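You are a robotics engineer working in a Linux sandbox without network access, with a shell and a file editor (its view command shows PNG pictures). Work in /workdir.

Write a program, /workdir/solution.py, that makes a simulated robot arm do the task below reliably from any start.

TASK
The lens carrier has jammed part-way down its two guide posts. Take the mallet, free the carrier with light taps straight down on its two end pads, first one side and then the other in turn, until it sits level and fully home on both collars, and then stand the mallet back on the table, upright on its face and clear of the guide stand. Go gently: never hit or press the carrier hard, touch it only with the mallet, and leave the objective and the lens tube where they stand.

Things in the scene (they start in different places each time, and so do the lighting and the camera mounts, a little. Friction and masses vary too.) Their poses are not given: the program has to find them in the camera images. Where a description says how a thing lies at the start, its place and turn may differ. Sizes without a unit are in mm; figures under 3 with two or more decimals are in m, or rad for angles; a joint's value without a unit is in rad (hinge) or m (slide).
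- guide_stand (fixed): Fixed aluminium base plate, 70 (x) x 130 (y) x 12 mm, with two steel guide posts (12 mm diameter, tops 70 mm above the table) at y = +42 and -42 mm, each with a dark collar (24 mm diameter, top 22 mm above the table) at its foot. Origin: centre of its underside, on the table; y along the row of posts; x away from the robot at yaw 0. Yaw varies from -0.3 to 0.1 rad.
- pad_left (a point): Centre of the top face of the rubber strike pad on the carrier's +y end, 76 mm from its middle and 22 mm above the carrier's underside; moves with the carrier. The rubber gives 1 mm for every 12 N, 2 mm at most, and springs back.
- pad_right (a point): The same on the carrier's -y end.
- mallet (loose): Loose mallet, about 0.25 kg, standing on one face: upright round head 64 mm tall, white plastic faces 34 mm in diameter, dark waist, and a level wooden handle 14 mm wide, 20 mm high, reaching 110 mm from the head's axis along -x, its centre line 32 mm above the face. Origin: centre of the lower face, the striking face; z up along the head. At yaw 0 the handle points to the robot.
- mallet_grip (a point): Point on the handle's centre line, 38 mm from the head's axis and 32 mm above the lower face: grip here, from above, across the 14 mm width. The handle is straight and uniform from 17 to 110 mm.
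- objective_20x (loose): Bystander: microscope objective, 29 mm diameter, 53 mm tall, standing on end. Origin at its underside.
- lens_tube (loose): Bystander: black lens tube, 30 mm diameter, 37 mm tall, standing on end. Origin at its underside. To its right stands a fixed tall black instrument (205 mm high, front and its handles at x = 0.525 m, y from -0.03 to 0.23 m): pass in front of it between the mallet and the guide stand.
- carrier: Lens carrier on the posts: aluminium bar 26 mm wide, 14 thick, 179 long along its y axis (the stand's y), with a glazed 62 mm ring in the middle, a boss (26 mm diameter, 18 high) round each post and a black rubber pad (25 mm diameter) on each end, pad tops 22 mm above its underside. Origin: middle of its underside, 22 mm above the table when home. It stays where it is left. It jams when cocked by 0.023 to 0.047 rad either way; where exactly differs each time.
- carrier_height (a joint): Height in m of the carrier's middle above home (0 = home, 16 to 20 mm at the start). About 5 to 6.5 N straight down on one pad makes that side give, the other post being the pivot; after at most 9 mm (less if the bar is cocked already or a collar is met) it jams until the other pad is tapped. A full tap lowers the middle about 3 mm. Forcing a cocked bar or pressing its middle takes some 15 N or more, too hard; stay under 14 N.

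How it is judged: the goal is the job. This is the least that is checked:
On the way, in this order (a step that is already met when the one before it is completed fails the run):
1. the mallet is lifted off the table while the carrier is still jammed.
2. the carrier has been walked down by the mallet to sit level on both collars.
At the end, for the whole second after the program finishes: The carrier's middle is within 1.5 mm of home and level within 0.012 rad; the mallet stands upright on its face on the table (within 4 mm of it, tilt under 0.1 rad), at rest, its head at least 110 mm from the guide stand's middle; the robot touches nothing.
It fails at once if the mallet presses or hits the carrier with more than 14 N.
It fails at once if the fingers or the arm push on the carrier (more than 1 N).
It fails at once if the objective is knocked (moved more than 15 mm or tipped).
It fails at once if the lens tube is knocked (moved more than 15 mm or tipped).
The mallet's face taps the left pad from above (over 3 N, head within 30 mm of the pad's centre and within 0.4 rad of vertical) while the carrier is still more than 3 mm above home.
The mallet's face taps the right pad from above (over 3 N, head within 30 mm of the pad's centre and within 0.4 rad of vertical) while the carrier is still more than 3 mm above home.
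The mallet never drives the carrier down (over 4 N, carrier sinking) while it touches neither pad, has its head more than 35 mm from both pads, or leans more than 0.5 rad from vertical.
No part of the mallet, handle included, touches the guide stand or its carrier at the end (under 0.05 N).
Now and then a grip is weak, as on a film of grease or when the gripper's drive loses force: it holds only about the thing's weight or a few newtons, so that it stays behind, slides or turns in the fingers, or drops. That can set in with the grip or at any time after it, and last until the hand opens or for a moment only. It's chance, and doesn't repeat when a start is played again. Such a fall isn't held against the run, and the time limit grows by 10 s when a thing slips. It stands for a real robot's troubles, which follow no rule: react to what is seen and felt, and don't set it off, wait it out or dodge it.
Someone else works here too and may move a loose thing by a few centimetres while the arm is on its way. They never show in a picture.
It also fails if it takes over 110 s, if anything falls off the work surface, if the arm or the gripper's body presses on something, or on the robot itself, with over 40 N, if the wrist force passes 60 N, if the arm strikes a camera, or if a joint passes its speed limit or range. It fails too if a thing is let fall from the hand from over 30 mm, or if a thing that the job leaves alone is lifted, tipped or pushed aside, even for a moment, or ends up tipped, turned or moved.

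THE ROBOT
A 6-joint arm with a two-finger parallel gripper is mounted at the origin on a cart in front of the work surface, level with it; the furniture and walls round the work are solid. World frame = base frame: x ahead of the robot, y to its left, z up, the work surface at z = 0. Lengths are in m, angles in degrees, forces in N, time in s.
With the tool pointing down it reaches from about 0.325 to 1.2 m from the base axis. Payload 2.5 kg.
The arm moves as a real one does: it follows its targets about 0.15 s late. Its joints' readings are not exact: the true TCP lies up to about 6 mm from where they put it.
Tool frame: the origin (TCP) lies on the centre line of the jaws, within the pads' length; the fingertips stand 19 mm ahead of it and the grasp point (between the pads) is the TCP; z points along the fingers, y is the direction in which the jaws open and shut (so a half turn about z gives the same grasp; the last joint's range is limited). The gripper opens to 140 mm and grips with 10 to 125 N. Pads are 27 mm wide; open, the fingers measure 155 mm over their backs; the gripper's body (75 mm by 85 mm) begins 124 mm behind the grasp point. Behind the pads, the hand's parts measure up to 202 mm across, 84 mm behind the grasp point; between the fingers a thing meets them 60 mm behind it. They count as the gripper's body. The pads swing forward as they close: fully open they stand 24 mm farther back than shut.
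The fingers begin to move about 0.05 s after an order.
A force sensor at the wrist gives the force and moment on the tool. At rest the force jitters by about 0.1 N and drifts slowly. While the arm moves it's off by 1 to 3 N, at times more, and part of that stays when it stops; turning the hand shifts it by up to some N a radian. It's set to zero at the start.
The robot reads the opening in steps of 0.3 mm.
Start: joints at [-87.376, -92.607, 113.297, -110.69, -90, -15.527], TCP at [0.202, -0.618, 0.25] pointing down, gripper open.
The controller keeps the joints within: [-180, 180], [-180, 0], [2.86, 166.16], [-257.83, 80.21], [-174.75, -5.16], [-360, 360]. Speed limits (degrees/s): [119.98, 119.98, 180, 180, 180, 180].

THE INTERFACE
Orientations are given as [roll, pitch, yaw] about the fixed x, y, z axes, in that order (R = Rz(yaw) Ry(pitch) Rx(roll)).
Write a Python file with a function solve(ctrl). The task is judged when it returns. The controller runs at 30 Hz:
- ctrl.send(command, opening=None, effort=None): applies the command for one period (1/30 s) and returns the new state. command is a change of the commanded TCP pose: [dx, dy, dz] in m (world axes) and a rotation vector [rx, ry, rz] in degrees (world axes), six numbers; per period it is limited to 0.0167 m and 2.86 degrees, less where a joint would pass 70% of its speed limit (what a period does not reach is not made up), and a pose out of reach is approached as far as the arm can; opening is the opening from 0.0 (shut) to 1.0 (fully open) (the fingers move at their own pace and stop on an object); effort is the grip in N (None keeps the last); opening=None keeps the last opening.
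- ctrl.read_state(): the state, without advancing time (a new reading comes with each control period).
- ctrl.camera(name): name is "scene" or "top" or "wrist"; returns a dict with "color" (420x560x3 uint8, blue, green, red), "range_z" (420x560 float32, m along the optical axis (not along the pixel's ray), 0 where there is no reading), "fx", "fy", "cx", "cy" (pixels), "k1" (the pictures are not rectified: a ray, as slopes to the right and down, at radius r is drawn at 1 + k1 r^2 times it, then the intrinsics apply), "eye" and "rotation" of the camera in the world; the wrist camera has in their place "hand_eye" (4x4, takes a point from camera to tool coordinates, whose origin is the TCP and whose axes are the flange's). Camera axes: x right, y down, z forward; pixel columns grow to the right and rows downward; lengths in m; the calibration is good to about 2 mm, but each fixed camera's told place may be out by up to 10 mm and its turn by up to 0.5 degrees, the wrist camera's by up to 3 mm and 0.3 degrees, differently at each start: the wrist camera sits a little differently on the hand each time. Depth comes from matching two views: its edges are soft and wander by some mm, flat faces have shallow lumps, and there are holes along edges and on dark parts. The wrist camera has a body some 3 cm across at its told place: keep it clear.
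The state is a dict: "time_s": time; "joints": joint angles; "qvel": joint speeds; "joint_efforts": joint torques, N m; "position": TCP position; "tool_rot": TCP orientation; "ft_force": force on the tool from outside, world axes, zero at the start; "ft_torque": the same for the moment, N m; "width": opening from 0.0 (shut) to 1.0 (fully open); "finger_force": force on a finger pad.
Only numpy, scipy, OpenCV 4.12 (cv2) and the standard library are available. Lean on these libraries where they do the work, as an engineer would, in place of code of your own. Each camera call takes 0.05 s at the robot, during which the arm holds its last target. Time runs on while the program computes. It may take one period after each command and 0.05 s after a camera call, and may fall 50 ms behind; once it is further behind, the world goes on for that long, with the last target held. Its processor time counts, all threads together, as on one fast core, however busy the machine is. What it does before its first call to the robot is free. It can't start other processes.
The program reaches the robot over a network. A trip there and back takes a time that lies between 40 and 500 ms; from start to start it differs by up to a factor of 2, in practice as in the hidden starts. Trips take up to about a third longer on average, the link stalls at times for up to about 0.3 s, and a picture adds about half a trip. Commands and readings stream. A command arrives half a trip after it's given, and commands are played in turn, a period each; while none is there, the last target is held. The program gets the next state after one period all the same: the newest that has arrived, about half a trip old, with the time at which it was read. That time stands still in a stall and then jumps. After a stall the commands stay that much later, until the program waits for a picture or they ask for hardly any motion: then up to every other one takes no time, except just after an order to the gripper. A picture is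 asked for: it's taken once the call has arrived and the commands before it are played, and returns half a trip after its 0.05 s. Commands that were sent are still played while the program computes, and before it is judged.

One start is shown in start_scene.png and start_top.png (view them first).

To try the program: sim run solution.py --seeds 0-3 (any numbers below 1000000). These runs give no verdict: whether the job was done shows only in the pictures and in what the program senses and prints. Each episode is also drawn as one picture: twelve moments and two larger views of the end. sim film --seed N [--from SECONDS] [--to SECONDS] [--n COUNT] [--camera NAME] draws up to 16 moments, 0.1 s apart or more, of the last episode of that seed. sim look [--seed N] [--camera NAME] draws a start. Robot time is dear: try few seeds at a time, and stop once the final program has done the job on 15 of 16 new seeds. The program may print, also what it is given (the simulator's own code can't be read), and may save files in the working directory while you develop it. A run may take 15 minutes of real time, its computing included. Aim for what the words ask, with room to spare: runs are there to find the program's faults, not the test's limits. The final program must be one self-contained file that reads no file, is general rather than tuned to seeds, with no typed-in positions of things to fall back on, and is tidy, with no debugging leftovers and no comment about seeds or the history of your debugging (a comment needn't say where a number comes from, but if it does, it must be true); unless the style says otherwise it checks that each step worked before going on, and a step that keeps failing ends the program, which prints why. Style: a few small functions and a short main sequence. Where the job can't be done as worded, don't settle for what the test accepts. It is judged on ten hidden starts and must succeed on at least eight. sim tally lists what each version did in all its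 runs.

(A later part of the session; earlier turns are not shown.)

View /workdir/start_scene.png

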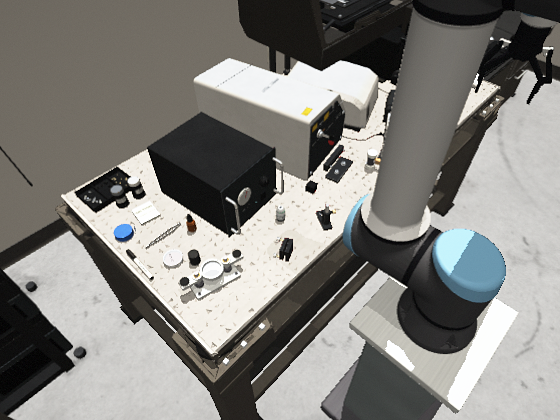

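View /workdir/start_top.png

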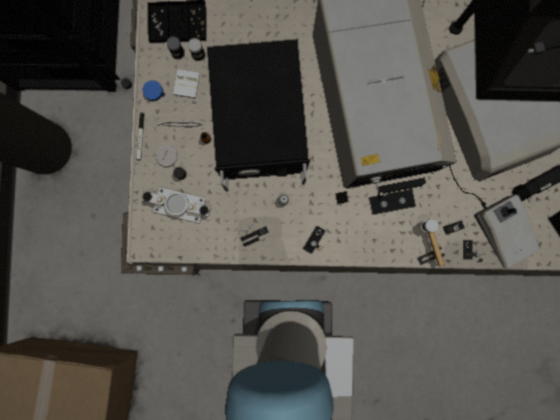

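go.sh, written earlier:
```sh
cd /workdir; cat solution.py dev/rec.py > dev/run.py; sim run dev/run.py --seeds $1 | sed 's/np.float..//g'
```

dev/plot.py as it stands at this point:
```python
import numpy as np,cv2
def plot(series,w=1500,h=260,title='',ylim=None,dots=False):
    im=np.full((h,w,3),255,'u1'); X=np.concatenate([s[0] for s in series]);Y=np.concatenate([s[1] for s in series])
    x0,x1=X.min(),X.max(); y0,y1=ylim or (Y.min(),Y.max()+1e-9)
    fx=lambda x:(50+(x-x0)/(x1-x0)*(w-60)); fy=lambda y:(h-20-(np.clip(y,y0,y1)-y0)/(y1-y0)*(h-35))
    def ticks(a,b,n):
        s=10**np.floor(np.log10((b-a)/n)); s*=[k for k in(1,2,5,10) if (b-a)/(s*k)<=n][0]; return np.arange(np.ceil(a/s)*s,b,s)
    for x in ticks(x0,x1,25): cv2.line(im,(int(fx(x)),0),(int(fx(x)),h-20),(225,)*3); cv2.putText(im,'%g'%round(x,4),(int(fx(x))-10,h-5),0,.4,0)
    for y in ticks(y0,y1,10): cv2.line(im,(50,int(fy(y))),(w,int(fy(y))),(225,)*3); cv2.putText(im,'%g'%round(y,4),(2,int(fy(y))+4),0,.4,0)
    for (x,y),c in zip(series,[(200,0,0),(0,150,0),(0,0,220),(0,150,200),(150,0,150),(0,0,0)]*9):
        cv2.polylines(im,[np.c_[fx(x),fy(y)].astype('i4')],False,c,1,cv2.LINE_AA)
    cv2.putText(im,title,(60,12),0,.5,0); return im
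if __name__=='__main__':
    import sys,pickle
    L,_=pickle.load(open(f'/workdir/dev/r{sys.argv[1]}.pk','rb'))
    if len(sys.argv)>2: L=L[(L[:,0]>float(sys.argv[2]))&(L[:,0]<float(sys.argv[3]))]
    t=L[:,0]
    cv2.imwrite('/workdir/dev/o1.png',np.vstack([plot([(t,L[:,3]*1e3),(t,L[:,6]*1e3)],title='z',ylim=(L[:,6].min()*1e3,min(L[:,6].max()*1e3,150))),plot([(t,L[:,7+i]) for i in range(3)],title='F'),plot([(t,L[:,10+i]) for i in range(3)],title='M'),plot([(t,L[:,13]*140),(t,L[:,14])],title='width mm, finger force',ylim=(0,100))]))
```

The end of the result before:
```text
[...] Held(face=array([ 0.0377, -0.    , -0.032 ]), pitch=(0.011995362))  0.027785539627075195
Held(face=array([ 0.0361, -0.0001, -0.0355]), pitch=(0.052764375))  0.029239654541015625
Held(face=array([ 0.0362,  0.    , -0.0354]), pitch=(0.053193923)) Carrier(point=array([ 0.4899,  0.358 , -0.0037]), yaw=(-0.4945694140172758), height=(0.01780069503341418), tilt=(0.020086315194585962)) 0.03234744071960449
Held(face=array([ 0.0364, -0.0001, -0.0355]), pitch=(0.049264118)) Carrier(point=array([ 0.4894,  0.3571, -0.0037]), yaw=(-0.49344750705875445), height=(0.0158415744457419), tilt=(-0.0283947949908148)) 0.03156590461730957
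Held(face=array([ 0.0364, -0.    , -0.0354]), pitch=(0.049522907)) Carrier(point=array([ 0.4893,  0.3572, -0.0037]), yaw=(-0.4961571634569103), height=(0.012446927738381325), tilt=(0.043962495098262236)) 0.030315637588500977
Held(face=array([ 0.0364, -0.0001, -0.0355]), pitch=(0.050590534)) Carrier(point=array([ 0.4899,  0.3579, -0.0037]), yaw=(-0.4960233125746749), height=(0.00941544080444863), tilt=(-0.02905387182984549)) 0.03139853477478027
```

```bash
cd /workdir; bash dev/go.sh 10-13
```

```text
seed 10: ran (69.0 s, 0.17 s of it while the program computed)
  peaks (forces smoothed over 0.04 s; joint_speed as a share of its limit): {'wrist_N': 15.42, 'joint_speed': 0.54}
  printed:
    picked 6.675 Pose(point=array([ 0.39128801, -0.25985655, -0.0041896 ]), yaw=(-0.39005762)) Held(face=array([ 0.0385273 ,  0.00102522, -0.03302887]), pitch=(0.009063399))
    t=10.4 h=17.63 tilt=-0.0067 [ 0.4553  0.2894 -0.0044] -0.308 (array([ 0.0383,  0.0013, -0.033 ]), (0.011))
       press t=13.0 peak 6.8 clear-floor 3.6
    t=14.7 h=16.21 tilt=0.0221 [ 0.4554  0.2892 -0.0044] -0.312 (array([ 0.0384,  0.001 , -0.033 ]), (0.01))
       press t=17.3 peak 7.0 clear-floor 3.5
    t=18.8 h=14.33 tilt=-0.0224 [ 0.4555  0.2896 -0.0044] -0.306 (array([ 0.0383,  0.0013, -0.033 ]), (0.011))
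       press t=21.4 peak 7.1 clear-floor 3.7
    t=23.0 h=12.51 tilt=0.0223 [ 0.4555  0.2901 -0.0044] -0.312 (array([ 0.0384,  0.0013, -0.033 ]), (0.009))
       press t=25.7 peak 6.9 clear-floor 3.3
    t=27.3 h=10.46 tilt=-0.0244 [ 0.4554  0.2893 -0.0044] -0.308 (array([ 0.0383,  0.001 , -0.033 ]), (0.011))
       press t=30.2 peak 6.7 clear-floor 3.7
    t=31.8 h=8.51 tilt=0.0236 [ 0.4554  0.2896 -0.0043] -0.306 (array([ 0.0382,  0.0011, -0.033 ]), (0.012))
       press t=34.6 peak 7.1 clear-floor 3.4
    t=36.1 h=6.53 tilt=-0.0229 [ 0.4554  0.2894 -0.0044] -0.306 (array([ 0.0382,  0.0013, -0.033 ]), (0.011))
       press t=38.8 peak 6.5 clear-floor 3.8
    t=40.4 h=4.65 tilt=0.0220 [ 0.4551  0.2892 -0.0044] -0.313 (array([ 0.0383,  0.001 , -0.033 ]), (0.012))
       press t=43.1 peak 7.0 clear-floor 3.4
    t=44.6 h=2.74 tilt=-0.0224 [ 0.4552  0.2892 -0.0044] -0.306 (array([ 0.0384,  0.001 , -0.033 ]), (0.01))
       press t=47.7 peak 7.1 clear-floor 3.8
    t=49.5 h=0.88 tilt=0.0231 [ 0.4553  0.2896 -0.0044] -0.307 (array([ 0.0382,  0.0014, -0.033 ]), (0.012))
       press t=52.9 peak 8.7 clear-floor 3.3
    t=54.5 h=-0.21 tilt=-0.0019 [ 0.4553  0.2895 -0.0044] -0.31 (array([ 0.0383,  0.0011, -0.033 ]), (0.01))
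       press t=57.8 peak 8.6 clear-floor 3.7
    t=59.4 h=-0.24 tilt=-0.0005 [ 0.4552  0.2898 -0.0044] -0.308 (array([ 0.0383,  0.0014, -0.033 ]), (0.011))
       press t=65.7 peak 9.0 clear-floor 7.3
    end Pose(point=array([ 0.39134464, -0.26056665, -0.00408753]), yaw=(-0.3966887))
    log 3
seed 11: ran (15.23 s, 0.17 s of it while the program computed)
  peaks (forces smoothed over 0.04 s; joint_speed as a share of its limit): {'wrist_N': 5.97, 'joint_speed': 0.48}
  printed:
    picked 7.3917 Pose(point=array([ 0.42627576, -0.30092603, -0.00535209]), yaw=(-0.033919957)) Held(face=array([ 0.03788291, -0.00160739, -0.04678152]), pitch=(0.023188198))
    t=11.6 h=18.11 tilt=0.0125 [ 0.5122  0.2746 -0.0055] -0.684 None
    Stopped: slipped
    log 2
seed 12: ran (73.38 s, 0.17 s of it while the program computed)
  peaks (forces smoothed over 0.04 s; joint_speed as a share of its limit): {'wrist_N': 11.21, 'joint_speed': 0.55}
  printed:
    picked 7.025 Pose(point=array([ 3.73501807e-01, -2.70054817e-01, -3.68585372e-04]), yaw=(-0.03301275)) Held(face=array([ 0.03651372, -0.00055235, -0.03625129]), pitch=(0.055496648))
    t=11.0 h=17.54 tilt=-0.0137 [ 0.4643  0.2824 -0.0007] -0.431 (array([ 0.0366, -0.0005, -0.0363]), (0.055))
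       press t=13.6 peak 6.5 clear-floor 4.0
    t=15.3 h=15.99 tilt=0.0229 [ 0.4638  0.2821 -0.0007] -0.435 (array([ 0.0364, -0.0005, -0.0363]), (0.057))
       press t=18.0 peak 6.6 clear-floor 3.8
    t=19.7 h=14.15 tilt=-0.0219 [ 0.464   0.2822 -0.0007] -0.436 (array([ 0.0365, -0.0005, -0.0362]), (0.057))
       press t=22.3 peak 6.2 clear-floor 4.1
    t=24.1 h=12.34 tilt=0.0230 [ 0.4641  0.2828 -0.0007] -0.436 (array([ 0.0367, -0.0005, -0.0363]), (0.054))
       press t=26.8 peak 6.6 clear-floor 3.7
    t=28.5 h=10.50 tilt=-0.0212 [ 0.4641  0.2827 -0.0007] -0.435 (array([ 0.0364, -0.0005, -0.0362]), (0.057))
       press t=31.4 peak 6.6 clear-floor 4.1
    t=33.3 h=8.61 tilt=0.0209 [ 0.4641  0.2827 -0.0007] -0.438 (array([ 0.0364, -0.0002, -0.0362]), (0.059))
       press t=35.9 peak 6.3 clear-floor 4.0
    t=37.9 h=6.90 tilt=-0.0205 [ 0.4641  0.283  -0.0007] -0.433 (array([ 0.0367, -0.0006, -0.0363]), (0.054))
       press t=40.6 peak 6.3 clear-floor 4.1
    t=42.4 h=5.14 tilt=0.0226 [ 0.464   0.2827 -0.0007] -0.439 (array([ 0.0367, -0.0005, -0.0363]), (0.054))
       press t=45.1 peak 6.1 clear-floor 4.2
    t=47.0 h=3.46 tilt=-0.0171 [ 0.4639  0.2824 -0.0007] -0.434 (array([ 0.0365, -0.0005, -0.0363]), (0.057))
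       press t=49.7 peak 6.5 clear-floor 4.5
    t=51.5 h=1.87 tilt=0.0198 [ 0.4639  0.2827 -0.0007] -0.435 (array([ 0.0366, -0.0005, -0.0362]), (0.057))
       press t=55.3 peak 8.3 clear-floor 3.6
    t=57.1 h=0.52 tilt=-0.0161 [ 0.4639  0.2826 -0.0007] -0.436 (array([ 0.0364, -0.0002, -0.0363]), (0.057))
       press t=60.9 peak 8.4 clear-floor 4.0
    t=62.7 h=-0.29 tilt=-0.0010 [ 0.4638  0.2826 -0.0007] -0.437 (array([ 0.0365, -0.0003, -0.0363]), (0.056))
       press t=69.7 peak 8.6 clear-floor 7.8
    end Pose(point=array([ 3.75682473e-01, -2.70904183e-01, -3.47911674e-04]), yaw=(-0.04447454))
    log 4
seed 13: ran (74.87 s, 0.17 s of it while the program computed)
  peaks (forces smoothed over 0.04 s; joint_speed as a share of its limit): {'wrist_N': 10.49, 'joint_speed': 0.49}; upsets: ['mallet was moved 32 mm at 2.1 s']
  printed:
    picked 7.4833 Pose(point=array([ 0.43528733, -0.16364521, -0.00223564]), yaw=(0.04859954)) Held(face=array([ 0.03728133, -0.00229565, -0.03893558]), pitch=(0.062195595))
    t=11.1 h=18.45 tilt=0.0021 [ 0.4799  0.2815 -0.0021] -0.644 (array([ 0.0378, -0.0022, -0.039 ]), (0.054))
       press t=13.5 peak 5.9 clear-floor 3.6
    t=15.3 h=17.40 tilt=-0.0243 [ 0.4802  0.2818 -0.0023] -0.641 (array([ 0.0377, -0.0022, -0.0389]), (0.055))
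       press t=17.8 peak 6.3 clear-floor 4.3
    t=19.5 h=15.47 tilt=0.0204 [ 0.4804  0.2823 -0.0023] -0.64 (array([ 0.0381, -0.0022, -0.039 ]), (0.052))
       press t=22.1 peak 6.0 clear-floor 5.7
    t=23.7 h=14.39 tilt=-0.0057 [ 0.48    0.2817 -0.0023] -0.641 (array([ 0.038 , -0.0022, -0.039 ]), (0.055))
       press t=26.2 peak 6.2 clear-floor 4.1
    t=28.0 h=13.11 tilt=0.0226 [ 0.4799  0.2815 -0.0023] -0.643 (array([ 0.0379, -0.0022, -0.0389]), (0.055))
       press t=30.6 peak 6.5 clear-floor 3.8
    t=32.3 h=11.32 tilt=-0.0232 [ 0.4805  0.2824 -0.0023] -0.643 (array([ 0.038 , -0.0022, -0.0389]), (0.054))
       press t=34.9 peak 6.4 clear-floor 4.2
    t=36.7 h=9.39 tilt=0.0224 [ 0.48    0.2817 -0.0022] -0.64 (array([ 0.0382, -0.0022, -0.039 ]), (0.054))
       press t=39.3 peak 6.2 clear-floor 3.9
    t=41.1 h=7.51 tilt=-0.0223 [ 0.48    0.2818 -0.0023] -0.642 (array([ 0.038 , -0.0023, -0.039 ]), (0.054))
       press t=43.8 peak 6.8 clear-floor 4.2
    t=45.5 h=5.70 tilt=0.0229 [ 0.48    0.2819 -0.0022] -0.64 (array([ 0.038 , -0.0022, -0.0389]), (0.053))
       press t=48.2 peak 6.3 clear-floor 3.8
    t=49.9 h=3.91 tilt=-0.0210 [ 0.4801  0.2817 -0.0023] -0.641 (array([ 0.038 , -0.0022, -0.0389]), (0.055))
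       press t=52.6 peak 6.4 clear-floor 4.2
    t=54.3 h=2.05 tilt=0.0206 [ 0.4799  0.2817 -0.0022] -0.642 (array([ 0.0376, -0.0022, -0.0389]), (0.057))
       press t=57.8 peak 8.6 clear-floor 3.8
    t=59.5 h=0.54 tilt=-0.0140 [ 0.4799  0.2817 -0.0023] -0.642 (array([ 0.0378, -0.0023, -0.0389]), (0.054))
       press t=63.0 peak 8.5 clear-floor 4.2
    t=65.0 h=0.03 tilt=-0.0001 [ 0.4799  0.2815 -0.0023] -0.644 (array([ 0.038 , -0.0022, -0.039 ]), (0.054))
       press t=71.4 peak 8.6 clear-floor 8.5
    end Pose(point=array([ 0.4374539 , -0.16442129, -0.0022136 ]), yaw=(0.039040167))
    log 5
seed 10 drawn, picture: /workdir/pics/film_13_10.png
seed 11 drawn, picture: /workdir/pics/film_13_11.png
seed 12 drawn, picture: /workdir/pics/film_13_12.png
seed 13 drawn, picture: /workdir/pics/film_13_13.png
4 run
```

View /workdir/pics/film_13_11.png

```bash
cd /workdir/dev; cat > pv.py <<'E'
import sys,pickle,numpy as np,cv2
L,p=pickle.load(open(f'/workdir/dev/r{sys.argv[1]}.pk','rb')); idx=[int(a) for a in sys.argv[2:]] or list(range(len(p)))
ims=[cv2.putText(p[i][1]['color'].copy(),f"{i} t={p[i][2]['time_s']:.1f}",(5,20),0,.6,(0,255,255),2) for i in idx]
while len(ims)%3: ims.append(ims[0]*0)
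cv2.imwrite('/workdir/dev/o2.png',np.vstack([np.hstack(ims[i:i+3]) for i in range(0,len(ims),3)]))
E
python3 pv.py 2; python3 plot.py 5 4 12; cp o1.png o3.png; python3 plot.py 2 4 16
```

View /workdir/dev/o2.png

View /workdir/dev/o1.png

View /workdir/dev/o3.png

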